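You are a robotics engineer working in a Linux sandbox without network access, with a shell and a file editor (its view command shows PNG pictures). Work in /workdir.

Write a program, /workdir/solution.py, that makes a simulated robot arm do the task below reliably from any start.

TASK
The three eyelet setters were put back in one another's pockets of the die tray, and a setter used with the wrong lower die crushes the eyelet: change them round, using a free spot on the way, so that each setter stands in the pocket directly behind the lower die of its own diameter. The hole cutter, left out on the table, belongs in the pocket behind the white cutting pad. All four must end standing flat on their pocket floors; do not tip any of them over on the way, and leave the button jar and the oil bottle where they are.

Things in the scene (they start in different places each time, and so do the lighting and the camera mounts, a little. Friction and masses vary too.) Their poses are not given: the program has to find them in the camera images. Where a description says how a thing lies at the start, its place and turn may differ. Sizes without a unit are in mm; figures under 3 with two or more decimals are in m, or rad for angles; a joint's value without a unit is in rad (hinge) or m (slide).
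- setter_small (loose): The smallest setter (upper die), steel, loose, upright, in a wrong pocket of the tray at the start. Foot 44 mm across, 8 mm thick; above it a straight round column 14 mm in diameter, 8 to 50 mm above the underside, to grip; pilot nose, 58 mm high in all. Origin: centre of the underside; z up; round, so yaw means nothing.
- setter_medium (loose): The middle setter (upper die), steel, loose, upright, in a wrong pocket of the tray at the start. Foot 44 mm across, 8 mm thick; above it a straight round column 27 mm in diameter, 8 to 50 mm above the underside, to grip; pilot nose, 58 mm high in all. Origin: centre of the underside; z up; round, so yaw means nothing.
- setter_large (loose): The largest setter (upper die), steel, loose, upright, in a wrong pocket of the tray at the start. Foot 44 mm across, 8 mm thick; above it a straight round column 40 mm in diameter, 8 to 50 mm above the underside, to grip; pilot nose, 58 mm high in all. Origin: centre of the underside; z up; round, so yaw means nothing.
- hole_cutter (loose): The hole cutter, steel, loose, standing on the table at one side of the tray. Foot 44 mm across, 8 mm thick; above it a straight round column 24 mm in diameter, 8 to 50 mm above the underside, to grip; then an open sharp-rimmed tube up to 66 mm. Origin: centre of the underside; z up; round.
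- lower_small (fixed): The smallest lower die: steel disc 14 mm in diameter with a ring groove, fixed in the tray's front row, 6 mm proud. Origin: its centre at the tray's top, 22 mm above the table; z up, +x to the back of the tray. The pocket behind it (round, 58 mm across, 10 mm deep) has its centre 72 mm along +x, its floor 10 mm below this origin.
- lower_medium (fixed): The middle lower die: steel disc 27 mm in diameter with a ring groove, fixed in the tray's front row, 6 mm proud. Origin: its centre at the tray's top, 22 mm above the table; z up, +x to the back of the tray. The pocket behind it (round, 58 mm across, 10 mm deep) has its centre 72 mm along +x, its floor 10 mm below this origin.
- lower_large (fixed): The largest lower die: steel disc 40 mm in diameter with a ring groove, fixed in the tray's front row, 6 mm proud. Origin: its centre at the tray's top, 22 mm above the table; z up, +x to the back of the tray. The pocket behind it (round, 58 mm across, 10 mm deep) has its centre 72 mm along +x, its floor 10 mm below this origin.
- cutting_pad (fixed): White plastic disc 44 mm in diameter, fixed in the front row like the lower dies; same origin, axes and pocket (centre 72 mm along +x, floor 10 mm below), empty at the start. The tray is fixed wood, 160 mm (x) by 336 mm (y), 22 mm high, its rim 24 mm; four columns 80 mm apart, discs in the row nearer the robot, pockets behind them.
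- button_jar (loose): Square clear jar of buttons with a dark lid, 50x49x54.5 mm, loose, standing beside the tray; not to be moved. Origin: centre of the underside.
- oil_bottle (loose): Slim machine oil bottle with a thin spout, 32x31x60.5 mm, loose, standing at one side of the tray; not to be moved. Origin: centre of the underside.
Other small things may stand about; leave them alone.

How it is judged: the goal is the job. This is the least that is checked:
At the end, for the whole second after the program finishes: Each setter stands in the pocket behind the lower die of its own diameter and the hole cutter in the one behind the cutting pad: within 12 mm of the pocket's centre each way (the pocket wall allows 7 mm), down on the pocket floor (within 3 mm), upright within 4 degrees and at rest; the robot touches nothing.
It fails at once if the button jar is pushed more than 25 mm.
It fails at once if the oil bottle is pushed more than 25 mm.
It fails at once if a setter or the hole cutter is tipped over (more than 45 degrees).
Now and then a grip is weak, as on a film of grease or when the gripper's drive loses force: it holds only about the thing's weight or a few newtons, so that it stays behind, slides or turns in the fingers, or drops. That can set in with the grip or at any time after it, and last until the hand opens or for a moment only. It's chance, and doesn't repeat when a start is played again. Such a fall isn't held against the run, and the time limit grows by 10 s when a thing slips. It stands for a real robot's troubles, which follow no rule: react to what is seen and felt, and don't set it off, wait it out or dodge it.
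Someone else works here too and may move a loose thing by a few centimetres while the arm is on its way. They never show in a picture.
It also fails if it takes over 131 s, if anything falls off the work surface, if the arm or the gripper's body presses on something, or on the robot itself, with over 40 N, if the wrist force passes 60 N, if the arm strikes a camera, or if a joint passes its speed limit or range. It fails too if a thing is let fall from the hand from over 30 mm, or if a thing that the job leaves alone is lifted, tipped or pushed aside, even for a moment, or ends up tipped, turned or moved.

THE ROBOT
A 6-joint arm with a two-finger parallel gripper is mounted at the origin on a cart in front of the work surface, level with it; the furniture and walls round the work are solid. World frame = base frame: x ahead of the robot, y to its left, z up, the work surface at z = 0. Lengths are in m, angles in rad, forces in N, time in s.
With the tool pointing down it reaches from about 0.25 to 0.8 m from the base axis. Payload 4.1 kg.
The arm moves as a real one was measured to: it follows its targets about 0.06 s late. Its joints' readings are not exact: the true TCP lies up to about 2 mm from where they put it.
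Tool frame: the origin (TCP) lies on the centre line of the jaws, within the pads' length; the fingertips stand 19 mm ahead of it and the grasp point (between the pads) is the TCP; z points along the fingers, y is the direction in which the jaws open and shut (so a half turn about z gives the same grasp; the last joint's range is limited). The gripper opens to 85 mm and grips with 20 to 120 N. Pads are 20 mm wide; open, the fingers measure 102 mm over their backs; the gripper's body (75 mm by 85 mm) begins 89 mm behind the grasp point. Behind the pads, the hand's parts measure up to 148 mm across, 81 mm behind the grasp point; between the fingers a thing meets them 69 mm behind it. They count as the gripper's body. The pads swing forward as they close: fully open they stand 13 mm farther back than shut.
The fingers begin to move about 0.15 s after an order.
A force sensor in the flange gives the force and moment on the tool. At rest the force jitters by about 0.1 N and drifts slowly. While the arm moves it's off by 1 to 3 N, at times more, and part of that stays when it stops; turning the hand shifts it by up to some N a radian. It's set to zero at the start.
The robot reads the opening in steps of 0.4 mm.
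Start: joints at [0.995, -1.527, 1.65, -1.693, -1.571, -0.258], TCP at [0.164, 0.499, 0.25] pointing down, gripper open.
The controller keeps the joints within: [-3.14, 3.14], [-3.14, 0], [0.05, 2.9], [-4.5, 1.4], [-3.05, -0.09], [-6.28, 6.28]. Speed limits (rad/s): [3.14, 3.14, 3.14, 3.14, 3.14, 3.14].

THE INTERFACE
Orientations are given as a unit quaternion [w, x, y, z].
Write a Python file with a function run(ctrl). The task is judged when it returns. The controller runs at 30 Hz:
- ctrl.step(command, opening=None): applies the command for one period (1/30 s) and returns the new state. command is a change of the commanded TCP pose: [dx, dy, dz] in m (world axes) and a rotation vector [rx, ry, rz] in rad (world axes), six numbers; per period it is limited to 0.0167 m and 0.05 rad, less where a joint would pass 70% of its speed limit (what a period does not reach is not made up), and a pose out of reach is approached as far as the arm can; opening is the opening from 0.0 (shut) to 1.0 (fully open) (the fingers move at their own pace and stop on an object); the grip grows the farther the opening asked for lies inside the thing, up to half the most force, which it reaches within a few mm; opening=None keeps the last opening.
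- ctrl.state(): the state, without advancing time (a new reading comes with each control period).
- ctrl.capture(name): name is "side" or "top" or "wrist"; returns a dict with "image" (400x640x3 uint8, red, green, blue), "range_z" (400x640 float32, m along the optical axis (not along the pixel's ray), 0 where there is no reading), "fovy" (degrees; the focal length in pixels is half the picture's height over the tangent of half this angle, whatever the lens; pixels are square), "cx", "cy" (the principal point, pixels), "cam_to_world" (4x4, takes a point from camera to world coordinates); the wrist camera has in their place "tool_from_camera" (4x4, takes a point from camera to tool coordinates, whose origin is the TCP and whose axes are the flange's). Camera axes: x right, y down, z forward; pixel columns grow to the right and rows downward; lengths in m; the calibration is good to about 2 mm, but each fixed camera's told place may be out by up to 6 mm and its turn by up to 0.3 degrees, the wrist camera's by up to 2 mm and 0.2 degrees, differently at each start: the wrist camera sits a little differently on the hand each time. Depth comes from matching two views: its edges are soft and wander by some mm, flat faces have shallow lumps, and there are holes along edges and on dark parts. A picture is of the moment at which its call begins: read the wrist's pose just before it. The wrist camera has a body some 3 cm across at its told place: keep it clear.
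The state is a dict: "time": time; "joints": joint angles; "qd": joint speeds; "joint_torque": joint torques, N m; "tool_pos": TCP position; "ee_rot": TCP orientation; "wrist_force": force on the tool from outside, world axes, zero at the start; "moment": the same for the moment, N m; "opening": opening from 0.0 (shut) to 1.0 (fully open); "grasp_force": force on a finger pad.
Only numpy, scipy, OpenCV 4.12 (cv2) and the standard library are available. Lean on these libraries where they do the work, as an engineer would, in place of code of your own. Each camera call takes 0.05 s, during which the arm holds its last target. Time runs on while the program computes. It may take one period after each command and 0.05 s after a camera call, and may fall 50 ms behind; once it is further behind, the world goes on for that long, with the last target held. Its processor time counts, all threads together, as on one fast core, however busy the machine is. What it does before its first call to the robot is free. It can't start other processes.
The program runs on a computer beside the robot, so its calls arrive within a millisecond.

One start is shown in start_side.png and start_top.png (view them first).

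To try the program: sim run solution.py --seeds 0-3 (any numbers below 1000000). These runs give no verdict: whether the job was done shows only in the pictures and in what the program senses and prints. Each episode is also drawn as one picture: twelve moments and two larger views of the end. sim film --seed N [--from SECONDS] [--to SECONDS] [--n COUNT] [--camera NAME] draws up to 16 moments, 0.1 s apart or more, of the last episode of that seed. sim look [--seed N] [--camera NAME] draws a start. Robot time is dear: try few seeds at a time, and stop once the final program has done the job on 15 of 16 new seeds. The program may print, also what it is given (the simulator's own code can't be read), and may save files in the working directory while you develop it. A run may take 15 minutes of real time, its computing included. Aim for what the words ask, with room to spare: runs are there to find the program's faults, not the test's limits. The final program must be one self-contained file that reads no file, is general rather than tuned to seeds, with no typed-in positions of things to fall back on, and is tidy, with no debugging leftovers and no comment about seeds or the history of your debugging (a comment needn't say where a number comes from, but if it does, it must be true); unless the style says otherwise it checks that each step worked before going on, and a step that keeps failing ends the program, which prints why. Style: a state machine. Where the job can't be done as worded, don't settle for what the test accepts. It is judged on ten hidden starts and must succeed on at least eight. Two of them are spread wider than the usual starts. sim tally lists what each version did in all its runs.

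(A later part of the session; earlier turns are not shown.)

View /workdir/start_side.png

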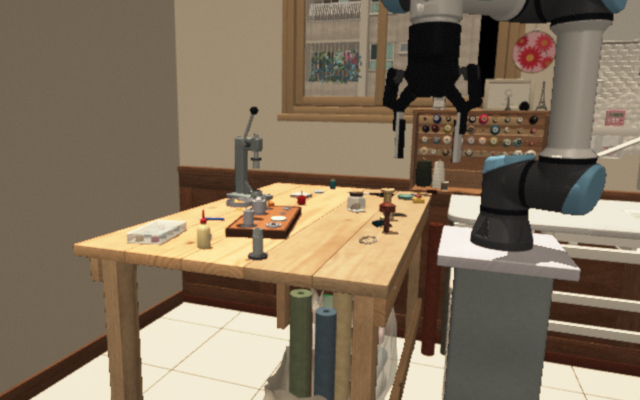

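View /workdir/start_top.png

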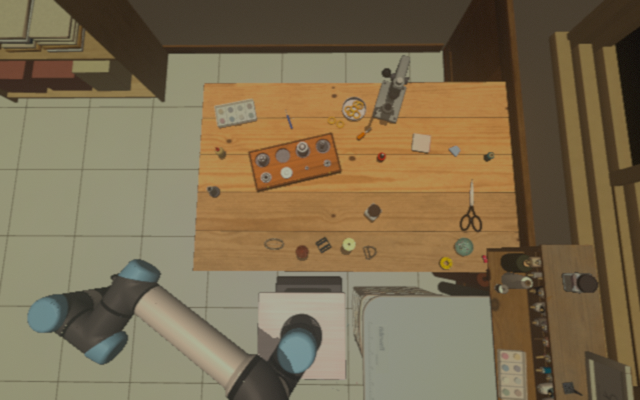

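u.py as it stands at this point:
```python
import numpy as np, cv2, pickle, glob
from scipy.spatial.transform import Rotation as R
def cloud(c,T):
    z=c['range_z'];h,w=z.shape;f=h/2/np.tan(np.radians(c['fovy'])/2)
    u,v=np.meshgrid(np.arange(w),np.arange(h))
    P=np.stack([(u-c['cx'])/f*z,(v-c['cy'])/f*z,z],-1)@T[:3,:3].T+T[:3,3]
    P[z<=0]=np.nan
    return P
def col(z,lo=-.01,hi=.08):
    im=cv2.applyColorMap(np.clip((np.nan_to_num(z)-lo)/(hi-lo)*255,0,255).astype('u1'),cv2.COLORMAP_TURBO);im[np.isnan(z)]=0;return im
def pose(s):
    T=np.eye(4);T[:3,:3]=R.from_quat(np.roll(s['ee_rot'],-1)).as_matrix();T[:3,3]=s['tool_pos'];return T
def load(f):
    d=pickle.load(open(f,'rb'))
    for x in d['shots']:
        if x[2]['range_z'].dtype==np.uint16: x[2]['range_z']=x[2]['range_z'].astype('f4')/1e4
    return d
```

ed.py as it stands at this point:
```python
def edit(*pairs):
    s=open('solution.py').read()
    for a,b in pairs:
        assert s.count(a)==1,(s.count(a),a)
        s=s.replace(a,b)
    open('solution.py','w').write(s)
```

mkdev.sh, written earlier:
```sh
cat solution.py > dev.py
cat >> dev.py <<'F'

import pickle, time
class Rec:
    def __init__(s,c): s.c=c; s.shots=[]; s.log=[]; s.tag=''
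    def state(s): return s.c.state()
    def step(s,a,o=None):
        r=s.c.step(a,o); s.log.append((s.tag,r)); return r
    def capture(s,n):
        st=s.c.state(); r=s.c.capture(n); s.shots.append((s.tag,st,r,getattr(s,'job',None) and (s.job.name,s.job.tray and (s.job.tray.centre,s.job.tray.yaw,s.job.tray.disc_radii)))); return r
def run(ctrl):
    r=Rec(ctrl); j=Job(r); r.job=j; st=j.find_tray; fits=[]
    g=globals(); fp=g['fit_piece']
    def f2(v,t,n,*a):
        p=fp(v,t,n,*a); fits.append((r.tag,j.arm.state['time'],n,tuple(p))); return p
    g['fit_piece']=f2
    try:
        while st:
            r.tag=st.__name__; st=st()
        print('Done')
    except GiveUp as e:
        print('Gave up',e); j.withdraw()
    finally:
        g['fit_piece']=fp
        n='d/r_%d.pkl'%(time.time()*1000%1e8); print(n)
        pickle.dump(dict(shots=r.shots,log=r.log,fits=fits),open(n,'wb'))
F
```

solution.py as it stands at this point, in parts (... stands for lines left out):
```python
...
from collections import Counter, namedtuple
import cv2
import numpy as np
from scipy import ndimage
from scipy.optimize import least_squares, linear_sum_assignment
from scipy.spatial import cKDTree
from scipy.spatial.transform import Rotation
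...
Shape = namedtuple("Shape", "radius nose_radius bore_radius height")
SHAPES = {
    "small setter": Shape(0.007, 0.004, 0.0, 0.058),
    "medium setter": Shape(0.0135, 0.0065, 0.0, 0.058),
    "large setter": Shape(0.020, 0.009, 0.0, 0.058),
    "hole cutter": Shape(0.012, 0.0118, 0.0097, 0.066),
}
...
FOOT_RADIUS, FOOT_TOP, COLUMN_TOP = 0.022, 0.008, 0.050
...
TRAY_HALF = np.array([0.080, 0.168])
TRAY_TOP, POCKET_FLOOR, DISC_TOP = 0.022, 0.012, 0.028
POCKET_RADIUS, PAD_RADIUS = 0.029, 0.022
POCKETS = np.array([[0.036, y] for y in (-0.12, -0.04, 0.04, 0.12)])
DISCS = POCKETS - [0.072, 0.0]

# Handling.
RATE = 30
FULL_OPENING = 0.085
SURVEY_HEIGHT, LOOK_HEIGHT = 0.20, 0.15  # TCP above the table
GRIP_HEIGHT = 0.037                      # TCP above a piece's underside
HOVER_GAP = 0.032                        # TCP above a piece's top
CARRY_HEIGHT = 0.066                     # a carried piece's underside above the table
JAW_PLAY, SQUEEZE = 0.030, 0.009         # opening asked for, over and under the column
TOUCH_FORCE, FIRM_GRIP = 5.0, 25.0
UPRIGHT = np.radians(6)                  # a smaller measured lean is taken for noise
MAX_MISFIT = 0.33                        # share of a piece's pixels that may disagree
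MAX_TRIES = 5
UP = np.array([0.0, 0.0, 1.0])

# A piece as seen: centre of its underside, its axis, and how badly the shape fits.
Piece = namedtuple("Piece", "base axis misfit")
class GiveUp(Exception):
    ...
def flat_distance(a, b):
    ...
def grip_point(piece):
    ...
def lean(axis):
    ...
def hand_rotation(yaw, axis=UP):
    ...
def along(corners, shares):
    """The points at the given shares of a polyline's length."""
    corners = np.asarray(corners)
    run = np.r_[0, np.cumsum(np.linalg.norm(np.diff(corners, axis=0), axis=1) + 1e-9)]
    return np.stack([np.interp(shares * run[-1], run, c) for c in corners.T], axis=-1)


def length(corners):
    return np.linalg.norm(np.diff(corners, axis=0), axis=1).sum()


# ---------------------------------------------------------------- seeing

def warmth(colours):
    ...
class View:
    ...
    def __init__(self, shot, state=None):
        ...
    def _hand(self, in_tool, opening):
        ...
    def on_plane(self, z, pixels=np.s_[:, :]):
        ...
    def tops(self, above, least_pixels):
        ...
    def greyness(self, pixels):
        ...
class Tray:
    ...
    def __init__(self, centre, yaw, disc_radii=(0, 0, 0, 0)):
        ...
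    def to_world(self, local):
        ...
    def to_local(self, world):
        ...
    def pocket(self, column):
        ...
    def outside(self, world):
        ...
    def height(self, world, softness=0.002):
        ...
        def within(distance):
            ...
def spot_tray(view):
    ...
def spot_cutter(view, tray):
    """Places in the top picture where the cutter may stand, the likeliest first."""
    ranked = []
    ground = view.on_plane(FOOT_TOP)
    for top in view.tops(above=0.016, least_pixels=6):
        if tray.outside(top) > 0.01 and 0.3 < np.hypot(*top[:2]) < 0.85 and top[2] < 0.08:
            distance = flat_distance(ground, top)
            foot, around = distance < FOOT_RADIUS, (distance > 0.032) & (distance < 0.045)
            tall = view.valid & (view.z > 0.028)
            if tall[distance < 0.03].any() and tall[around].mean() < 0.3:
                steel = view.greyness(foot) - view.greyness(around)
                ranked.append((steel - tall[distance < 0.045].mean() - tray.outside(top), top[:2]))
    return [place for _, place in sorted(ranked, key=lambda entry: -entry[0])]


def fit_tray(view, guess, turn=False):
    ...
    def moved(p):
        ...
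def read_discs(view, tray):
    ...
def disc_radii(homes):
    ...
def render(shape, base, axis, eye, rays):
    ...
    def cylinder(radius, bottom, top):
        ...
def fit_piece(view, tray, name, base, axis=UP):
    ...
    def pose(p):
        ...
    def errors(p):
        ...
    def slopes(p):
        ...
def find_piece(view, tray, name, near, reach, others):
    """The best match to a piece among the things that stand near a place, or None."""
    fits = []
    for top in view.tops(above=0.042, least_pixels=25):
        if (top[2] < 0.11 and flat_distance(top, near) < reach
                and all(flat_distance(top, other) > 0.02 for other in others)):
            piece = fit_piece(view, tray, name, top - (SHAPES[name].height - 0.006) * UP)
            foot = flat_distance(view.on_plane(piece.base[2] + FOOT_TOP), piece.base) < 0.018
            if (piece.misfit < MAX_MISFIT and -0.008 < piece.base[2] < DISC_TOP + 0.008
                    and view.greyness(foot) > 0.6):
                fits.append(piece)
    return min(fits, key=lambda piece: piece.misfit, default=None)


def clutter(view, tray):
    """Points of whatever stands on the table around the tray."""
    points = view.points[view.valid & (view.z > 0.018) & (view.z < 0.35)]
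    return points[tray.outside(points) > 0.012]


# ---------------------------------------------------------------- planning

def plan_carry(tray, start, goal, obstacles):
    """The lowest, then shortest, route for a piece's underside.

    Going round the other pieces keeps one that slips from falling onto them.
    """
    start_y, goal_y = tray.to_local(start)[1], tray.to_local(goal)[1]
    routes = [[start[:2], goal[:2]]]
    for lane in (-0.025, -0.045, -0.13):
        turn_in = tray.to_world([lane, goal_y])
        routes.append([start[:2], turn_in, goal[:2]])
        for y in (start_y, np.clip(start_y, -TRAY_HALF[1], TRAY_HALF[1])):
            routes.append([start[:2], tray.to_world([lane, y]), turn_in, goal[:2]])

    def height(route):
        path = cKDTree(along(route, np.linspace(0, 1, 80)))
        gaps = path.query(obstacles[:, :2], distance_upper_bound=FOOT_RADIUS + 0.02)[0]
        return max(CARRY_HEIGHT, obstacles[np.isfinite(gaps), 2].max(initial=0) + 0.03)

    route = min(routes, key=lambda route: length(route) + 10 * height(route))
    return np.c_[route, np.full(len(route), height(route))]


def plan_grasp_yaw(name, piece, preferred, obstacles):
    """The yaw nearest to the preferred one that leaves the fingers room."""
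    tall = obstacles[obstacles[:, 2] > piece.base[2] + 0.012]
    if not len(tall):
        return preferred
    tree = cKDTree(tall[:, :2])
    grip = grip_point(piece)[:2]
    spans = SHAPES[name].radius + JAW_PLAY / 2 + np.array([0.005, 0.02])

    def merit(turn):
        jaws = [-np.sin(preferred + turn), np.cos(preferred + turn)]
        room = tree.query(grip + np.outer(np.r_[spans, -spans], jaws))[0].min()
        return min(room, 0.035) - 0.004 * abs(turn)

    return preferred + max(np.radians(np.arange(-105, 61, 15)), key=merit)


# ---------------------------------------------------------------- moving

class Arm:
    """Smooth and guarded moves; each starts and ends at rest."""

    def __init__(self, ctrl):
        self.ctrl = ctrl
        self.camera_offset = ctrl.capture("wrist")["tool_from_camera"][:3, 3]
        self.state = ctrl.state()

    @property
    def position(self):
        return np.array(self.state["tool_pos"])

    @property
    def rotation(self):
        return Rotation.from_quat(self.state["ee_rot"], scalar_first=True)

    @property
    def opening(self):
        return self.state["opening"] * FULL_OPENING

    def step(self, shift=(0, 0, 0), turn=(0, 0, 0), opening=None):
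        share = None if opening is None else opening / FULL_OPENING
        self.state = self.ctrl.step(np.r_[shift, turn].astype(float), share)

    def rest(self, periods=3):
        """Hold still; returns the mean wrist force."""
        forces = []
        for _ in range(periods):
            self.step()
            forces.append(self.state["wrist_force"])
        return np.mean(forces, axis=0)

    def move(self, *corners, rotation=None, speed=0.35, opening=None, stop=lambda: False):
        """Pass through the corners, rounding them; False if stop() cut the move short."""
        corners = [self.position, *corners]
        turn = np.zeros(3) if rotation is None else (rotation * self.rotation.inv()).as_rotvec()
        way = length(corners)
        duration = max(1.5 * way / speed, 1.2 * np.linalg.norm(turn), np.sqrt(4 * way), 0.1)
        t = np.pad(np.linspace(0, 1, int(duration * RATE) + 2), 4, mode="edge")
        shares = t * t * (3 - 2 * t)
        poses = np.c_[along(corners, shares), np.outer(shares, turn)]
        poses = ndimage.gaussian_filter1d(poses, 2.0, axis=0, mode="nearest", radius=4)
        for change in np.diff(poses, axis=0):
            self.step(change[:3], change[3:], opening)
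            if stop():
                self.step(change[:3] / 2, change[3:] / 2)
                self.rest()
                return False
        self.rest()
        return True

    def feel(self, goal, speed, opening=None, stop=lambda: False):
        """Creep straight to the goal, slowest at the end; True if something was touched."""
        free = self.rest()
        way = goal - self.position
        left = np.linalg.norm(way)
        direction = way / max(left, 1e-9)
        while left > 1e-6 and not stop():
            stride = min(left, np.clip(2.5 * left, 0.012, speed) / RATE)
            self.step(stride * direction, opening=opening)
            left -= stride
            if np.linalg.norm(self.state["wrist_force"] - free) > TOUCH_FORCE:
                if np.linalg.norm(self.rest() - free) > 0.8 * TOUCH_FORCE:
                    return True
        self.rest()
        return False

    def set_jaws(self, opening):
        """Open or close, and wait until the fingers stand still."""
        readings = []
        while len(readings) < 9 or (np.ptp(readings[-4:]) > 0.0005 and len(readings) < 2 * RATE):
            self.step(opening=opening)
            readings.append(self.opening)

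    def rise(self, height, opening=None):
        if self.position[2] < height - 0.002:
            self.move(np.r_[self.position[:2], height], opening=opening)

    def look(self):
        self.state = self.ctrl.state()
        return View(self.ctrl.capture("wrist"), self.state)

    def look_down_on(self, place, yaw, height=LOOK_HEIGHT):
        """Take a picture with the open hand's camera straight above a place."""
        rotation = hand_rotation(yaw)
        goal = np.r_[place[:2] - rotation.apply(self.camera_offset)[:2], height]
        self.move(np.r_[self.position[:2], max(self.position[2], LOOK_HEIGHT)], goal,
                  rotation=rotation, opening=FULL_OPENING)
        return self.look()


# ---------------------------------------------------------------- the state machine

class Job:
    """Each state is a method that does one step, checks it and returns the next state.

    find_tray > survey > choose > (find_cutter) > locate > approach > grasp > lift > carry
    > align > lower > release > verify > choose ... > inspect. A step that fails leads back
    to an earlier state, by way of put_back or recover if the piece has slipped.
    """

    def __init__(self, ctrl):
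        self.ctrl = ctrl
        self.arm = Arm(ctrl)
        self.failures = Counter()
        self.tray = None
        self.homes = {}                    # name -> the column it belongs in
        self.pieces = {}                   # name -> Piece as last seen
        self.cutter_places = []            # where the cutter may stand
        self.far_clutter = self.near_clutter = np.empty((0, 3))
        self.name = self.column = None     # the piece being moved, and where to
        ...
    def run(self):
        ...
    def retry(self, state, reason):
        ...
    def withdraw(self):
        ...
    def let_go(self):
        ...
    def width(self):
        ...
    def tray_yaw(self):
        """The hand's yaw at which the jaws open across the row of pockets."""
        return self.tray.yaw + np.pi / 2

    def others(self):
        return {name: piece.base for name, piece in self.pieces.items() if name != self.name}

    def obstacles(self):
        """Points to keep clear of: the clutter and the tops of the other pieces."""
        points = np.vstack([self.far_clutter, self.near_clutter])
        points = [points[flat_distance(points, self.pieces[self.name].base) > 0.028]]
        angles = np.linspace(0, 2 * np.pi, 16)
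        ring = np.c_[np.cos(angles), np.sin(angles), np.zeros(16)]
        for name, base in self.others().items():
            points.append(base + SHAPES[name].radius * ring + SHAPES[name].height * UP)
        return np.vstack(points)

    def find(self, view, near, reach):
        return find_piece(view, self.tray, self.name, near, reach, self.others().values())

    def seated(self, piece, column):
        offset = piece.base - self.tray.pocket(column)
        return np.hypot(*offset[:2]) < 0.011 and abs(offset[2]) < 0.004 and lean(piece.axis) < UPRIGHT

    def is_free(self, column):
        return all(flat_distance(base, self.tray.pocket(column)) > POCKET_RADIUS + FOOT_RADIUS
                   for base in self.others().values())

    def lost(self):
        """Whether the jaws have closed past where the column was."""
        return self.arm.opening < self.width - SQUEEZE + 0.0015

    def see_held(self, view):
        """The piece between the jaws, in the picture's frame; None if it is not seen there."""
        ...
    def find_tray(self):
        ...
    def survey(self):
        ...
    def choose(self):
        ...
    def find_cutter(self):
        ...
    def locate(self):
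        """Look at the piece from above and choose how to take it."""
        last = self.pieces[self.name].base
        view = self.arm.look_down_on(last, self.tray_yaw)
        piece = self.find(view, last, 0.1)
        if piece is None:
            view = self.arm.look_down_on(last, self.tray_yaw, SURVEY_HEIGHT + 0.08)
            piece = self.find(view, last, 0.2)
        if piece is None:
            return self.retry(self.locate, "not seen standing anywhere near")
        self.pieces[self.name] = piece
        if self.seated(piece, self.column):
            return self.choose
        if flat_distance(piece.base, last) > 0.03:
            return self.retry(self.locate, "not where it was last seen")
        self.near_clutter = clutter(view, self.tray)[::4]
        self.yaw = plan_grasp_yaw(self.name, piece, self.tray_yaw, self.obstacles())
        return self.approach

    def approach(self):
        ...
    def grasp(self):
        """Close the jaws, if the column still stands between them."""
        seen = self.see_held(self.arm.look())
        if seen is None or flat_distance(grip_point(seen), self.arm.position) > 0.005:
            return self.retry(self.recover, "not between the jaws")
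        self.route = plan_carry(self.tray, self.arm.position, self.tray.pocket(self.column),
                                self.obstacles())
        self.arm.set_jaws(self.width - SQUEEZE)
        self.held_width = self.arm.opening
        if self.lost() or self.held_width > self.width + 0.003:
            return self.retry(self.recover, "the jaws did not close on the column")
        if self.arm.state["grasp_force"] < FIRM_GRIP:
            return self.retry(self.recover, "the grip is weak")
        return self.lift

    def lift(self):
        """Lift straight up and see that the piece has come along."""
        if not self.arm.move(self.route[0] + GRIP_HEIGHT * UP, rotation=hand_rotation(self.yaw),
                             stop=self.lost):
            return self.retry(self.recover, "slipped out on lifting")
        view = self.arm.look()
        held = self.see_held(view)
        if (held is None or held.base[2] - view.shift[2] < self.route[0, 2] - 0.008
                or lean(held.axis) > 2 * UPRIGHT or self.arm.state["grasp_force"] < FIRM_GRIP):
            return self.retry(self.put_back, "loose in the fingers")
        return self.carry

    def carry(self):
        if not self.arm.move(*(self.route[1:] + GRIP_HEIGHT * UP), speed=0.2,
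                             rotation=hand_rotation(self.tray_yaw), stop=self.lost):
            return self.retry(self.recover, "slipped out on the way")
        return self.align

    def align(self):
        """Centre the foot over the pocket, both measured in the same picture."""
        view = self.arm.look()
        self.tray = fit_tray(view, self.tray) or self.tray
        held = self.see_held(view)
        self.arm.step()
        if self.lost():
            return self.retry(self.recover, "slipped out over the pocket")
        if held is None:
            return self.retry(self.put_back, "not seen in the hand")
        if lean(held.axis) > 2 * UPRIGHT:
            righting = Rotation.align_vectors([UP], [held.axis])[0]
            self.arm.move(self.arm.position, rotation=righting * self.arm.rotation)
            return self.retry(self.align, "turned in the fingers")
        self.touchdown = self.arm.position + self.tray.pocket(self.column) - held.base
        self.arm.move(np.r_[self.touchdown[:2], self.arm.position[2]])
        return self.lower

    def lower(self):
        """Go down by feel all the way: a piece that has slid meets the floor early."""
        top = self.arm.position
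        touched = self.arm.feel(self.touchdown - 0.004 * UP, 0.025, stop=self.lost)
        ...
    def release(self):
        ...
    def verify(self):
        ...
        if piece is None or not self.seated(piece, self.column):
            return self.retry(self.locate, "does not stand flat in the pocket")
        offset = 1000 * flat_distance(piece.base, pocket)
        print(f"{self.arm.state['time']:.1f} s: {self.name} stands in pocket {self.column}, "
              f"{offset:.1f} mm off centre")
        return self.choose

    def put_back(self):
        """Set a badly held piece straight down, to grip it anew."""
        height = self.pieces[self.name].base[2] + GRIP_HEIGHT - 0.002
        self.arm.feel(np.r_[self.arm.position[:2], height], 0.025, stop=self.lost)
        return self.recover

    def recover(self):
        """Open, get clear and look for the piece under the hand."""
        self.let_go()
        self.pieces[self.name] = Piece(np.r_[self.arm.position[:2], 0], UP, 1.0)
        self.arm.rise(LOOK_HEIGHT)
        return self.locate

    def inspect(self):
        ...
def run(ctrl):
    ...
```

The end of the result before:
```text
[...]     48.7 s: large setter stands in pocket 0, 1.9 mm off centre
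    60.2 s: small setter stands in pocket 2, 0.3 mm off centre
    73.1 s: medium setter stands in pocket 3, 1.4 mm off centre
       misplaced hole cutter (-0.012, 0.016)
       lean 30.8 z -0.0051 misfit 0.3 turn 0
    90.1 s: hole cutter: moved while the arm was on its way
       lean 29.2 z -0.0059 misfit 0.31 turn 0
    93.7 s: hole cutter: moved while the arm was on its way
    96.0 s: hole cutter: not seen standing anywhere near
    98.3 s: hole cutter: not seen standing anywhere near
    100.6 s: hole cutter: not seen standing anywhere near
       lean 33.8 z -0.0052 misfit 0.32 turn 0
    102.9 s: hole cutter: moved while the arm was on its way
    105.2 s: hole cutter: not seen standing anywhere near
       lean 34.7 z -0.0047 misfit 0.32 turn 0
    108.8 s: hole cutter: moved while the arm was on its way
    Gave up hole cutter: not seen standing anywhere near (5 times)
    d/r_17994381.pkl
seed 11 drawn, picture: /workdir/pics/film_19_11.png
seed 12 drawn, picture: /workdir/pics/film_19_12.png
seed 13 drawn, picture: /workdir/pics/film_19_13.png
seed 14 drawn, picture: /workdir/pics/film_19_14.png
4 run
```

```bash
cd /workdir; python3 - <<'E'
from u import *
from solution import *
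np.set_printoptions(precision=1,suppress=True,linewidth=220)
o=[]
for f in sorted(glob.glob('d/r_*')):
    d=load(f);t0=max(s['time'] for t,s in d['log'] if t=='recover')
    tag,s,c,m=[x for x in d['shots'] if x[1]['time']>=t0][0]
    v=View(c,s);tr=Tray(*m[1]);o.append(np.vstack([c['image'][60:180,260:380,::-1],col(np.where(v.valid,v.z,np.nan)[60:180,260:380],0,.09)]))
    top=min(v.tops(.042,25),key=lambda t:flat_distance(t,v.eye));print(f,top*1000)
    for ax in [(0,0),(.3,0),(-.3,0),(0,.3),(0,-.3)]:
        a=np.r_[ax,1]/np.linalg.norm(np.r_[ax,1]);p=fit_piece(v,tr,CUTTER,top-.056*a,a);print('  ',ax,p.base*1000,np.degrees(p.axis[:2]),round(p.misfit,2))
cv2.imwrite('m.png',cv2.resize(np.hstack(o),None,fx=3,fy=3))
E
```

View /workdir/m.png

```text
d/r_17989970.pkl [554.2   2.2  72.8]
   (0, 0) [550.6  20.6  18.4] [  3.7 -19.3] 0.07
   (0.3, 0) [549.8  21.1  18.5] [  4.7 -19.9] 0.06
   (-0.3, 0) [550.2  21.4  17.9] [  4.3 -20.1] 0.07
   (0, 0.3) [557.8 -15.1  12.2] [-4.4 19.8] 0.41
   (0, -0.3) [550.6  20.3  18.3] [  3.8 -18.9] 0.08
d/r_17994381.pkl [578.3  33.5  46.2]
   (0, 0) [555.9  54.8  -4.3] [ 21.7 -21. ] 0.38
   (0.3, 0) [555.4  53.5  -1.7] [ 27.1 -24.4] 0.38
   (-0.3, 0) [591.3  30.8  -7.8] [-13.2   3.1] 0.35
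   (0, 0.3) [602.2  -4.1  12.1] [-24.4  39.5] 0.65
   (0, -0.3) [555.3  54.2  -3.4] [ 23.3 -21.5] 0.37
d/r_17998805.pkl [680.7  51.7  46.2]
   (0, 0) [666.7  76.3  -7.7] [ 12. -22.] 0.37
   (0.3, 0) [661.7  77.   -4.9] [ 18.4 -23.7] 0.36
   (-0.3, 0) [665.7  80.1  -5.3] [ 12.6 -25.1] 0.42
   (0, 0.3) [691.3  19.2  17.2] [-16.6  47.7] 0.47
   (0, -0.3) [665.6  80.3  -2.3] [ 15.6 -31.3] 0.33
d/r_18008629.pkl [ 637.3 -123.6   46.9]
   (0, 0) [619.1 -99.6  -3.5] [ 16.6 -23. ] 0.4
   (0.3, 0) [ 615.  -102.9   -2.7] [ 22.4 -20.7] 0.38
   (-0.3, 0) [ 656.  -148.     5.1] [-22.9  28.8] 0.59
   (0, 0.3) [ 647.9 -134.8   -5.5] [-11.9  12.7] 0.4
   (0, -0.3) [617.  -99.2  -3. ] [ 18.4 -23.1] 0.39
```

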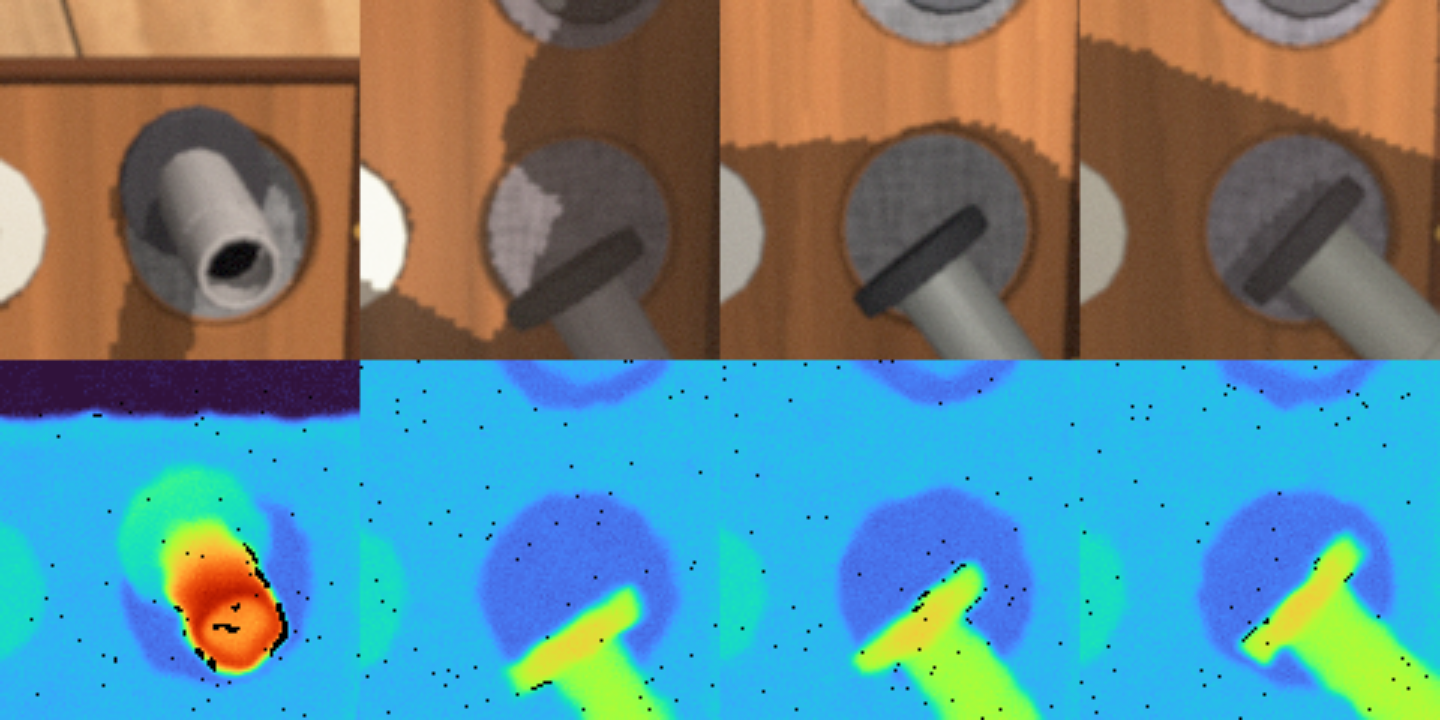

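```bash
cd /workdir; mv d/r_* old; python3 - <<'E'
from u import *
for f in sorted(glob.glob('old/r_*')):
    d=load(f);L=d['log'];last=-9
    for i,(t,s) in enumerate(L):
        if t in('lift','carry','align','lower') and s['grasp_force']<50 and s['time']>last+3:
            last=s['time'];print(f,t,round(last,1))
            for k,g in (('z',lambda s:s['tool_pos'][2]*1000),('op',lambda s:s['opening']*85),('gf',lambda s:s['grasp_force']),('fz',lambda s:s['wrist_force'][2])):
                print('  %3s'%k,' '.join('%5.1f'%g(s) for _,s in L[i-4:i+20]))
    z=[(g,p[0][2]) for g,t,n,p in d['fits'] if g in('lift','align') and p[0][2]<.062]
    if z:print(f,z)
E
```

```text
old/r_16298312.pkl lift 59.6
    z  35.7  35.7  35.7  35.8  35.7  35.7  35.8  36.2  37.0  38.6  41.0  44.3  48.4  53.3  58.8  64.6  70.5  76.5  82.2  87.4  92.0  95.8  98.4  99.7
   op  20.6  20.6  20.6  20.6  20.6  20.6  22.1  22.1  22.5  22.5  22.5  22.5  22.5  22.5  22.5  22.5  22.1  20.6  19.5  17.3  15.4  15.0  15.0  15.0
   gf  60.4  60.4  60.4  60.4  49.0  48.8  14.0  13.5  10.1   9.8   9.4   8.8   8.1   7.4   6.7   6.0   7.6   7.7  10.0   0.0   0.0   0.0   0.0   0.0
   fz   3.3   3.0   3.1   2.9   1.9   1.1  -1.7  -1.6  -2.3  -2.4  -2.8  -1.6  -1.7  -1.7  -1.1  -1.9  -1.7   0.3   0.4   0.9   1.0   0.7   1.9   0.9
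old/r_17145181.pkl carry 21.6
    z 102.1 102.1 102.1 102.0 102.0 102.1 102.1 102.0 102.0 102.1 102.1 102.1 102.2 102.3 102.3 102.4 102.5 102.5 102.6 102.7 102.7 102.8 102.8 102.9
   op  35.6  35.6  35.6  35.6  37.5  37.5  34.5  34.5  34.5  34.5  34.5  34.5  34.5  34.5  34.5  34.5  34.5  34.5  34.5  34.5  34.5  34.5  34.5  34.5
   gf  60.3  60.3  60.2  60.2  22.2  19.8  65.7  65.9  65.9  65.9  65.9  65.9  65.9  65.9  65.9  65.9  65.9  65.9  65.9  65.9  65.9  65.9  65.9  65.9
   fz  -3.5  -3.8  -3.9  -3.9  -2.1  -1.6  -7.9  -3.5  -3.5  -3.6  -3.6  -3.4  -3.0  -2.2  -1.9  -2.8  -2.8  -2.6  -3.8  -3.7  -3.9  -4.5  -3.9  -4.4
old/r_17145181.pkl [('align', np.float64(0.05291336988051275))]
old/r_17147370.pkl lift 33.0
    z  50.0  50.0  49.9  50.0  49.9  50.1  51.0  52.5  54.8  58.1  62.1  66.7  71.8  77.1  82.3  87.2  91.6  94.8  96.5  96.9  96.8  96.7  96.6  96.5
   op  35.6  35.6  35.6  35.6  37.9  37.9  37.9  37.9  37.9  37.9  37.9  37.9  37.9  37.9  35.3  31.5  31.1  31.1  31.1  31.1  31.1  31.1  31.1  31.1
   gf  61.1  61.1  61.0  61.0  16.6  16.4  16.1  15.6  14.8  13.8  12.6  11.1   9.4   6.9   0.0   0.0   0.0   0.0   0.0   0.0   0.0   0.0   0.0   0.0
   fz   7.5   7.6   5.7   3.7  -0.4  -1.8  -2.3  -2.1  -1.8  -1.8  -0.9  -1.3  -1.1  -1.0  -0.3  -0.5   1.5   1.6   1.1   0.1  -0.1  -0.3  -0.1  -0.1
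old/r_17158472.pkl lift 60.1
    z  36.2  36.2  36.2  36.1  36.2  36.2  36.6  37.5  39.1  41.4  44.7  48.9  53.7  59.1  64.8  70.7  76.6  82.3  87.4  92.0  95.7  98.3  99.5  99.8
   op  20.3  20.3  20.3  20.3  21.4  22.1  22.5  22.5  22.5  22.5  22.5  22.5  22.5  22.5  22.5  22.1  20.6  19.5  17.3  15.4  15.0  15.0  15.0  15.0
   gf  60.2  60.2  60.0  59.9  31.8  12.6   6.4   6.3   6.1   5.9   5.7   5.3   5.0   4.6   5.6   6.3   5.4   6.8   0.0   0.0   0.0   0.0   0.0   0.0
   fz   4.8   4.8   4.1   3.4  -0.9  -1.0  -1.0  -1.5  -1.1  -1.0  -1.1  -1.5  -1.0  -0.8  -1.1  -1.0   1.0   1.1   0.5   0.8   1.7   1.4   0.7   0.1
old/r_17989970.pkl align 12.0
    z 102.9 102.9 102.9 102.8 102.9 102.9 102.9 102.9 102.9 102.9 103.0 103.0 103.0 103.0 103.0 103.0 102.9 102.9 102.9 102.9 102.6 101.9 101.1 100.2
   op  35.6  35.6  35.6  36.0  36.4  36.4  36.4  36.4  36.4  36.4  36.4  36.4  36.4  36.4  36.4  36.4  36.4  36.4  36.4  36.4  36.4  36.4  36.4  36.4
   gf  60.2  60.2  60.2  51.8  47.2  47.2  45.9  45.8  45.7  45.7  45.7  45.7  45.7  45.7  45.7  45.7  45.7  45.7  45.7  45.7  45.7  45.7  45.7  45.7
   fz  -2.8  -2.6  -2.2  -2.7  -2.0  -2.6  -1.6  -2.1  -2.0  -2.8  -2.3  -2.6  -2.3  -2.8  -2.3  -2.4  -2.8  -2.3  -2.4  -2.4  -1.6  -2.3  -2.3  -2.5
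old/r_17989970.pkl lift 55.1
    z  57.2  61.3  66.0  71.2  76.6  82.0  87.0  91.6  95.3  98.2 100.3 101.6 102.3 102.6 102.6 102.6 102.6 102.5 102.5 102.5 102.5 102.5 102.5 102.5
   op  22.5  22.5  22.5  22.5  24.8  24.8  24.8  22.9  22.1  22.1  22.1  22.1  22.1  22.1  22.1  22.1  22.1  22.1  22.1  22.1  22.1  22.1  22.1  22.1
   gf  60.4  60.4  60.3  60.3  18.3  15.8  15.3  42.0  65.2  65.2  65.2  65.2  65.2  65.2  65.2  65.2  65.2  65.2  65.2  65.2  65.2  65.2  65.2  65.2
   fz  -3.8  -3.0  -2.3  -2.3  -1.5  -1.3  -1.2  -1.2  -1.2  -0.7  -0.6  -1.6  -1.1  -1.9  -1.6  -1.6  -1.8  -1.9  -1.8  -1.6  -1.5  -1.8  -1.7  -1.8
old/r_17989970.pkl [('lift', np.float64(0.06198330530546303))]
old/r_17998805.pkl lower 22.4
    z 102.9 102.8 102.9 102.9 102.8 102.8 102.5 101.9 101.0 100.2  99.3  98.5  97.7  96.8  95.9  95.1  94.3  93.4  92.6  91.8  91.0  90.1  89.3  88.5
   op  22.5  22.5  22.5  22.9  24.8  24.8  22.1  22.1  22.1  22.1  22.1  22.1  22.1  22.1  22.1  22.1  22.1  22.1  22.1  22.1  22.1  22.1  22.1  22.1
   gf  61.5  61.4  61.3  52.9  15.6  14.9  65.5  65.4  65.4  65.4  65.4  65.4  65.4  65.4  65.4  65.4  65.4  65.4  65.4  65.4  65.4  65.4  65.4  65.4
   fz  -1.6  -2.8  -1.5  -1.4  -1.4  -1.2  -0.9  -1.2  -1.7  -1.6  -1.8  -1.5  -1.7  -1.4  -1.5  -1.4  -1.3  -1.3  -1.0  -0.6  -1.1  -1.2  -1.0  -0.7
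old/r_17998805.pkl lift 31.1
    z  70.7  76.1  81.5  86.5  91.0  94.8  97.8  99.8 101.1 101.8 102.0 102.0 102.0 102.0 101.8 101.8 101.8 101.8 101.8 101.8 101.8 101.8 101.9 101.8
   op  35.6  35.6  35.6  35.6  37.1  37.1  34.9  34.9  34.9  34.9  34.9  34.9  34.9  34.9  34.9  34.9  34.9  34.9  34.9  34.9  34.9  34.9  34.9  34.9
   gf  61.2  61.2  61.0  61.0  33.9  26.9  67.5  67.6  67.6  67.6  67.6  67.6  67.6  67.6  67.6  67.6  67.6  67.6  67.6  67.6  67.6  67.6  67.6  67.6
   fz  -5.6  -3.3  -2.4  -3.3  -1.9  -0.9  -3.3  -2.9  -3.2  -3.5  -3.9  -4.2  -4.0  -4.3  -4.2  -3.8  -4.1  -4.0  -4.2  -4.0  -4.1  -4.0  -4.2  -3.9
old/r_17998805.pkl [('lift', np.float64(0.05926154644111573))]
old/r_18008629.pkl lift 80.8
    z  37.6  37.6  37.6  37.6  37.7  38.0  38.9  40.5  42.8  46.0  50.0  54.8  60.1  65.7  71.4  77.2  82.7  87.7  92.2  95.8  98.4  99.6  99.9  99.8
   op  20.6  20.6  20.6  20.6  21.8  22.9  22.9  22.9  22.9  22.9  22.9  22.9  22.9  22.9  22.5  21.0  19.9  17.6  15.4  15.0  15.0  15.0  15.0  15.0
   gf  59.8  59.8  59.8  59.5  31.3  11.1   2.8   2.5   2.4   2.4   2.4   2.6   2.9   3.0   1.0   2.3   3.5   0.0   0.0   0.0   0.0   0.0   0.0   0.0
   fz   4.4   4.5   3.3   1.5  -1.1  -0.3  -0.6  -0.9  -1.8  -1.8  -1.6  -1.7  -0.9  -0.3   0.6   0.6  -0.2  -1.1  -0.9   0.2   1.0   0.7  -0.2  -0.3
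```

```bash
cd /workdir; python3 - <<'E'
from ed import edit
s=open('solution.py').read()
def seg(a,b): return s[s.index(a):s.index(b)]
edit(
("CARRY_HEIGHT = 0.066 ","CARRY_HEIGHT = 0.036 "),
("TOUCH_FORCE, FIRM_GRIP = 5.0, 25.0\n","MAX_SAG = 0.016                          # how far a piece may slide and still be carried\nTOUCH_FORCE, FIRM_GRIP = 5.0, 40.0\n"),
("steel - tall[distance < 0.045].mean() - tray.outside(top)","steel - 2 * tall[distance < 0.045].mean()"),
('''            if (piece.misfit < MAX_MISFIT and -0.008 < piece.base[2] < DISC_TOP + 0.008
''','''            floor = POCKET_FLOOR if tray.outside(piece.base) < 0 else 0
            if (piece.misfit < MAX_MISFIT and floor - 0.006 < piece.base[2] < DISC_TOP + 0.008
'''),
(seg("def plan_carry","def plan_grasp_yaw"),'''def plan_carry(tray, start, goal, pieces, things):
    """A low route for a piece's underside, round the other pieces and the things about.

    It runs along the row of discs and enters and leaves pockets from the front. A piece
    that slips then lands while still between the pads, which keep it from toppling into a
    pocket. The route is raised only where there is no way round.
    """
    start_y, goal_y = tray.to_local(start)[1], tray.to_local(goal)[1]
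    end = TRAY_HALF[1] + FOOT_RADIUS
    routes = [[start[:2], tray.to_world([lane, y]), tray.to_world([lane, goal_y]), goal[:2]]
              for lane in (DISCS[0, 0], -TRAY_HALF[0] - 0.035)
              for y in (start_y, np.clip(start_y, -end, end))]
    if flat_distance(start, goal) < POCKET_RADIUS + FOOT_RADIUS:
        routes.append([start[:2], goal[:2]])

    def height(route):
        path = cKDTree(along(route, np.linspace(0, 1, 80)))
        needed = CARRY_HEIGHT
        for points, room in ((pieces, 0.02), (things, 0.035)):
            gaps = path.query(points[:, :2], distance_upper_bound=FOOT_RADIUS + room)[0]
            needed = max(needed, points[np.isfinite(gaps), 2].max(initial=0) + 0.025)
        return needed

    route = min(routes, key=lambda route: length(route) + 10 * height(route))
    return np.c_[route, np.full(len(route), height(route))]


def plan_landing(tray, place):
    """The nearest place where a piece can be let go: not on a pocket's or the tray's edge."""
    for pocket in tray.to_world(POCKETS):
        if flat_distance(place, pocket) < POCKET_RADIUS + 0.011:
            return pocket
    local, outside = tray.to_local(place), tray.outside(place)
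    clear = FOOT_RADIUS + 0.008
    if -0.008 < outside < clear:
        side = np.argmax(np.abs(local) - TRAY_HALF)
        local[side] = np.copysign(TRAY_HALF[side] + clear, local[side])
    return tray.to_world(local)


'''),
(seg("    def obstacles(self)","    def find(self"),'''    def obstacles(self):
        """Points to keep clear of: the tops of the other pieces, and the things about."""
        angles = np.linspace(0, 2 * np.pi, 16)
        ring = np.c_[np.cos(angles), np.sin(angles), np.zeros(16)]
        pieces = np.vstack([base + SHAPES[name].radius * ring + SHAPES[name].height * UP
                            for name, base in self.others().items()])
        things = np.vstack([self.far_clutter, self.near_clutter])
        return pieces, things[flat_distance(things, self.pieces[self.name].base) > 0.028]

'''),
("piece, self.tray_yaw, self.obstacles())","piece, self.tray_yaw, np.vstack(self.obstacles()))"),
('''    def lost(self):''','''    def slipping(self):
        return self.arm.state["grasp_force"] < FIRM_GRIP

    def lost(self):'''),
(seg("        self.route = plan_carry","        self.arm.set_jaws(self.width - SQ"),""),
('''        if self.arm.state["grasp_force"] < FIRM_GRIP:
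            return self.retry(self.recover''','''        if self.slipping():
            return self.retry(self.recover'''),
(seg("    def lift(self)","    def align(self)"),'''    def lift(self):
        """Plan the route from here and lift the piece straight up to it."""
        self.route = plan_carry(self.tray, self.arm.position, self.tray.pocket(self.column),
                                *self.obstacles())
        if not self.arm.move(self.route[0] + self.hang * UP, rotation=hand_rotation(self.yaw),
                             speed=0.08, stop=self.slipping):
            return self.retry(self.put_down, "slipped on lifting")
        return self.check_hold

    def check_hold(self):
        """Make sure that the piece hangs firm, upright and high enough to be carried."""
        if self.slipping():
            return self.retry(self.put_down, "the grip is weak")
        view = self.arm.look()
        held = self.see_held(view)
        if held is None:
            return self.retry(self.put_down, "not seen in the hand")
        self.hang = self.arm.position[2] + view.shift[2] - held.base[2]
        if self.hang > GRIP_HEIGHT + MAX_SAG or lean(held.axis) > 2 * UPRIGHT:
            return self.retry(self.put_down, "has shifted too far in the fingers")
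        if held.base[2] < self.route[0, 2] - 0.004:
            self.arm.move(self.arm.position + (self.route[0, 2] - held.base[2]) * UP,
                          stop=self.slipping)
            return self.retry(self.check_hold, "hangs low")
        return self.carry

    def carry(self):
        corners = np.c_[self.route[1:, :2], np.full(len(self.route) - 1, self.arm.position[2])]
        if not self.arm.move(*corners, rotation=hand_rotation(self.tray_yaw), speed=0.16,
                             stop=self.slipping):
            self.route = rest_of(self.route, self.arm.position)
            return self.retry(self.check_hold, "slipped on the way")
        return self.align

'''),
('''        return self.lift
''','''        return self.lift
'''),
('''def length(corners):''','''def rest_of(corners, place):
    """A polyline from the start of the leg on which a place lies."""
    away = flat_distance(corners, place)
    return corners[np.argmin(away[:-1] + away[1:] - flat_distance(corners[:-1], corners[1:])):]


def length(corners):'''),
('self.retry(self.put_back, "not seen in the hand")','self.retry(self.put_down, "not seen in the hand")'),
(seg("    def put_back(self)","    def recover(self)"),'''    def put_down(self):
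        """Set a badly held piece down where it can stand, to grip it anew."""
        landing = np.r_[plan_landing(self.tray, self.arm.position), self.arm.position[2]]
        free = self.arm.state["wrist_force"]

        def blocked():
            return np.linalg.norm(self.arm.state["wrist_force"] - free) > 3 * TOUCH_FORCE

        if flat_distance(landing, self.arm.position) > 0.005:
            self.arm.move(landing, speed=0.05, stop=lambda: self.lost() or blocked())
        height = self.tray.height(self.arm.position) + GRIP_HEIGHT - 0.001
        self.arm.feel(np.r_[self.arm.position[:2], height], 0.025, stop=self.lost)
        return self.recover

'''),
(seg("    find_tray > survey",'''    """

    def __init__(self, ctrl):
        self.ctrl = ctrl
        self.arm'''),'''    find_tray > survey > choose > (find_cutter) > locate > approach > grasp > lift >
    check_hold > carry > align > lower > release > verify > choose ... > inspect. A step that
    fails leads back to an earlier one, by way of put_down or recover if the piece has slipped.
'''),
('''        piece = self.find(view, last, 0.1)
''','''        if self.tray.outside(last) < 0:
            self.tray = fit_tray(view, self.tray) or self.tray
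        piece = self.find(view, last, 0.1)
'''),
)
edit(("self.route[0] + self.hang * UP","self.route[0] + GRIP_HEIGHT * UP"),("        self.hang = self","        hang = self"),("if self.hang >","if hang >"))
E
sh mkdev.sh
# Recovery trial: the harness slackens the jaws at chosen places on the route.
cat > inj.py <<'E'

_step=Rec.step; done=set(); weak=[False]
def step(s,a,o=None):
    j=s.job if hasattr(s,'job') else None
    if o is not None: weak[0]=False
    if j and s.tag=='carry' and (j.name,j.column) not in done:
        k=len(done); p=j.arm.position
        d0=flat_distance(p,j.route[0]); d1=flat_distance(p,j.route[-1]); v=int(j.tray.yaw*1e4)%4
        hit=[d0>[.008,.02,.032,.045][v], None, d0>[.078,.085,.095,.075][v], None, [d1<.03,d1<.055,d1<.09,j.tray.outside(p)<.012][v]][k]
        if hit is None: done.add((j.name,j.column))
        elif hit:
            done.add((j.name,j.column)); print('   slackened',j.name,'at',(j.tray.to_local(p)*1000).round(),v)
            o=(j.width-.0008)/.085
    return _step(s,a,o)
Rec.step=step
_ap=Job.approach
def approach(self):
    p=self.pieces[self.name]
    if (self.name,self.column) in done: print('   regrip lean',np.degrees(lean(p.axis)).round(1),(self.tray.to_local(p.base)*1000).round(),'z',p.base[2].round(4),'turn',round(np.degrees(self.yaw-self.tray_yaw)))
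    return _ap(self)
Job.approach=approach
E
cat dev.py inj.py > dev2.py; sim run dev2.py --seeds 11-16
```

```text
seed 11: ran (89.04 s, 0.94 s of it while the program computed)
  peaks (forces smoothed over 0.04 s; joint_speed as a share of its limit): {'wrist_N': 13.16, 'joint_speed': 0.38}
  printed:
       slackened large setter at [14. 38.] 1
    11.4 s: large setter: slipped on the way
    11.4 s: large setter: the grip is weak
       regrip lean 2.9 [-10.  40.] z 0.0247 turn 0
    23.6 s: large setter stands in pocket 3, 3.4 mm off centre
    35.6 s: small setter stands in pocket 2, 0.6 mm off centre
       slackened medium setter at [-36. -65.] 1
    43.4 s: medium setter: slipped on the way
    43.4 s: medium setter: the grip is weak
       regrip lean 13.5 [-22. -39.] z 0.0264 turn 0
    55.2 s: medium setter stands in pocket 1, 1.1 mm off centre
    68.5 s: large setter stands in pocket 0, 1.6 mm off centre
       slackened hole cutter at [-18. 120.] 1
    79.9 s: hole cutter: slipped on the way
    79.9 s: hole cutter: the grip is weak
    Done
    d/r_18300415.pkl
seed 12: ran (93.35 s, 0.98 s of it while the program computed)
  peaks (forces smoothed over 0.04 s; joint_speed as a share of its limit): {'wrist_N': 7.78, 'joint_speed': 0.46}
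  printed:
       slackened medium setter at [ 26. -38.] 0
    11.2 s: medium setter: slipped on the way
    11.2 s: medium setter: the grip is weak
       regrip lean 1.2 [ 35. -39.] z 0.011 turn 0
    26.9 s: medium setter stands in pocket 2, 0.9 mm off centre
    39.0 s: large setter stands in pocket 1, 1.4 mm off centre
       slackened small setter at [-36. -90.] 0
    46.6 s: small setter: slipped on the way
    46.6 s: small setter: the grip is weak
       regrip lean 1.3 [-36. -54.] z 0.0275 turn -45
    60.5 s: small setter stands in pocket 3, 1.4 mm off centre
    73.0 s: medium setter stands in pocket 0, 1.1 mm off centre
       slackened hole cutter at [ 7. 40.] 0
    84.7 s: hole cutter: slipped on the way
    84.7 s: hole cutter: the grip is weak
    Done
    d/r_18302737.pkl
seed 13: ran (104.45 s, 1.0 s of it while the program computed)
  peaks (forces smoothed over 0.04 s; joint_speed as a share of its limit): {'wrist_N': 8.74, 'joint_speed': 0.43}; upsets: ['hole_cutter was moved 32 mm at 1.5 s']
  printed:
       slackened large setter at [-15. -40.] 3
    11.6 s: large setter: slipped on the way
    11.6 s: large setter: the grip is weak
       regrip lean 1.6 [-36. -68.] z 0.0256 turn 0
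    24.0 s: large setter stands in pocket 0, 1.9 mm off centre
    36.5 s: small setter stands in pocket 1, 1.1 mm off centre
       slackened medium setter at [-36.  79.] 3
    43.5 s: medium setter: slipped on the way
    43.5 s: medium setter: the grip is weak
       regrip lean 1.0 [-33. 115.] z 0.0276 turn 0
    51.5 s: medium setter: slipped on the way
    51.5 s: medium setter: the grip is weak
       regrip lean 0.1 [-27. 119.] z 0.0283 turn 0
    63.5 s: medium setter stands in pocket 3, 1.0 mm off centre
    76.5 s: large setter stands in pocket 2, 0.4 mm off centre
       slackened hole cutter at [-36. 176.] 3
    86.2 s: hole cutter: slipped on the way
    86.2 s: hole cutter: the grip is weak
       regrip lean 10.8 [-34. 138.] z 0.0264 turn 30
    100.5 s: hole cutter stands in pocket 0, 0.7 mm off centre
    Done
    d/r_18321263.pkl
seed 14: ran (89.58 s, 0.84 s of it while the program computed)
  peaks (forces smoothed over 0.04 s; joint_speed as a share of its limit): {'wrist_N': 11.07, 'joint_speed': 0.44}
  printed:
       slackened medium setter at [  22. -117.] 0
    10.8 s: medium setter: slipped on the way
    10.8 s: medium setter: the grip is weak
       regrip lean 0.1 [  36. -123.] z 0.0111 turn 0
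    26.7 s: medium setter stands in pocket 1, 1.6 mm off centre
    38.7 s: large setter stands in pocket 0, 0.7 mm off centre
       slackened small setter at [-36.  85.] 0
    46.2 s: small setter: slipped on the way
    46.2 s: small setter: the grip is weak
       regrip lean 10.7 [-35.  56.] z 0.0258 turn 0
    58.7 s: small setter stands in pocket 2, 0.6 mm off centre
    71.1 s: medium setter stands in pocket 3, 1.4 mm off centre
       slackened hole cutter at [  9. -40.] 0
    81.1 s: hole cutter: slipped on the way
    81.1 s: hole cutter: the grip is weak
    Done
    d/r_18298285.pkl
seed 15: ran (94.04 s, 0.96 s of it while the program computed)
  peaks (forces smoothed over 0.04 s; joint_speed as a share of its limit): {'wrist_N': 11.7, 'joint_speed': 0.48}
  printed:
       slackened large setter at [ -14. -119.] 3
    11.1 s: large setter: slipped on the way
    11.1 s: large setter: the grip is weak
       regrip lean 3.3 [-40. -93.] z 0.026 turn 0
    23.6 s: large setter stands in pocket 1, 3.0 mm off centre
    36.7 s: small setter stands in pocket 0, 0.4 mm off centre
       slackened medium setter at [-36.  73.] 3
    43.9 s: medium setter: slipped on the way
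    43.9 s: medium setter: the grip is weak
       regrip lean 0.3 [-37. 111.] z 0.0274 turn 0
    55.9 s: medium setter stands in pocket 3, 0.5 mm off centre
    67.7 s: large setter stands in pocket 2, 0.2 mm off centre
       slackened hole cutter at [-91. 144.] 3
    76.2 s: hole cutter: slipped on the way
    76.2 s: hole cutter: the grip is weak
       regrip lean 6.2 [-58. 140.] z 0.0253 turn 0
    90.1 s: hole cutter stands in pocket 1, 0.5 mm off centre
    Done
    d/r_18386161.pkl
seed 16: ran (90.2 s, 0.93 s of it while the program computed)
  peaks (forces smoothed over 0.04 s; joint_speed as a share of its limit): {'wrist_N': 11.55, 'joint_speed': 0.4}; upsets: ['hole_cutter was moved 20 mm at 4.3 s']
  printed:
       slackened medium setter at [ 13. -39.] 1
    11.4 s: medium setter: slipped on the way
    11.4 s: medium setter: the grip is weak
       regrip lean 12.3 [ -2. -39.] z 0.0238 turn 0
    24.9 s: medium setter stands in pocket 2, 0.8 mm off centre
    36.9 s: large setter stands in pocket 1, 0.8 mm off centre
       slackened small setter at [-36. -74.] 1
    44.6 s: small setter: slipped on the way
    44.6 s: small setter: the grip is weak
       regrip lean 1.8 [-36. -36.] z 0.028 turn 45
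    58.3 s: small setter stands in pocket 3, 0.9 mm off centre
    70.8 s: medium setter stands in pocket 0, 0.7 mm off centre
       slackened hole cutter at [-16.  40.] 1
    81.1 s: hole cutter: slipped on the way
    81.1 s: hole cutter: the grip is weak
    Done
    d/r_18383007.pkl
seed 11 drawn, picture: /workdir/pics/film_25_11.png
seed 12 drawn, picture: /workdir/pics/film_25_12.png
seed 13 drawn, picture: /workdir/pics/film_25_13.png
seed 14 drawn, picture: /workdir/pics/film_25_14.png
seed 15 drawn, picture: /workdir/pics/film_25_15.png
seed 16 drawn, picture: /workdir/pics/film_25_16.png
6 run
```

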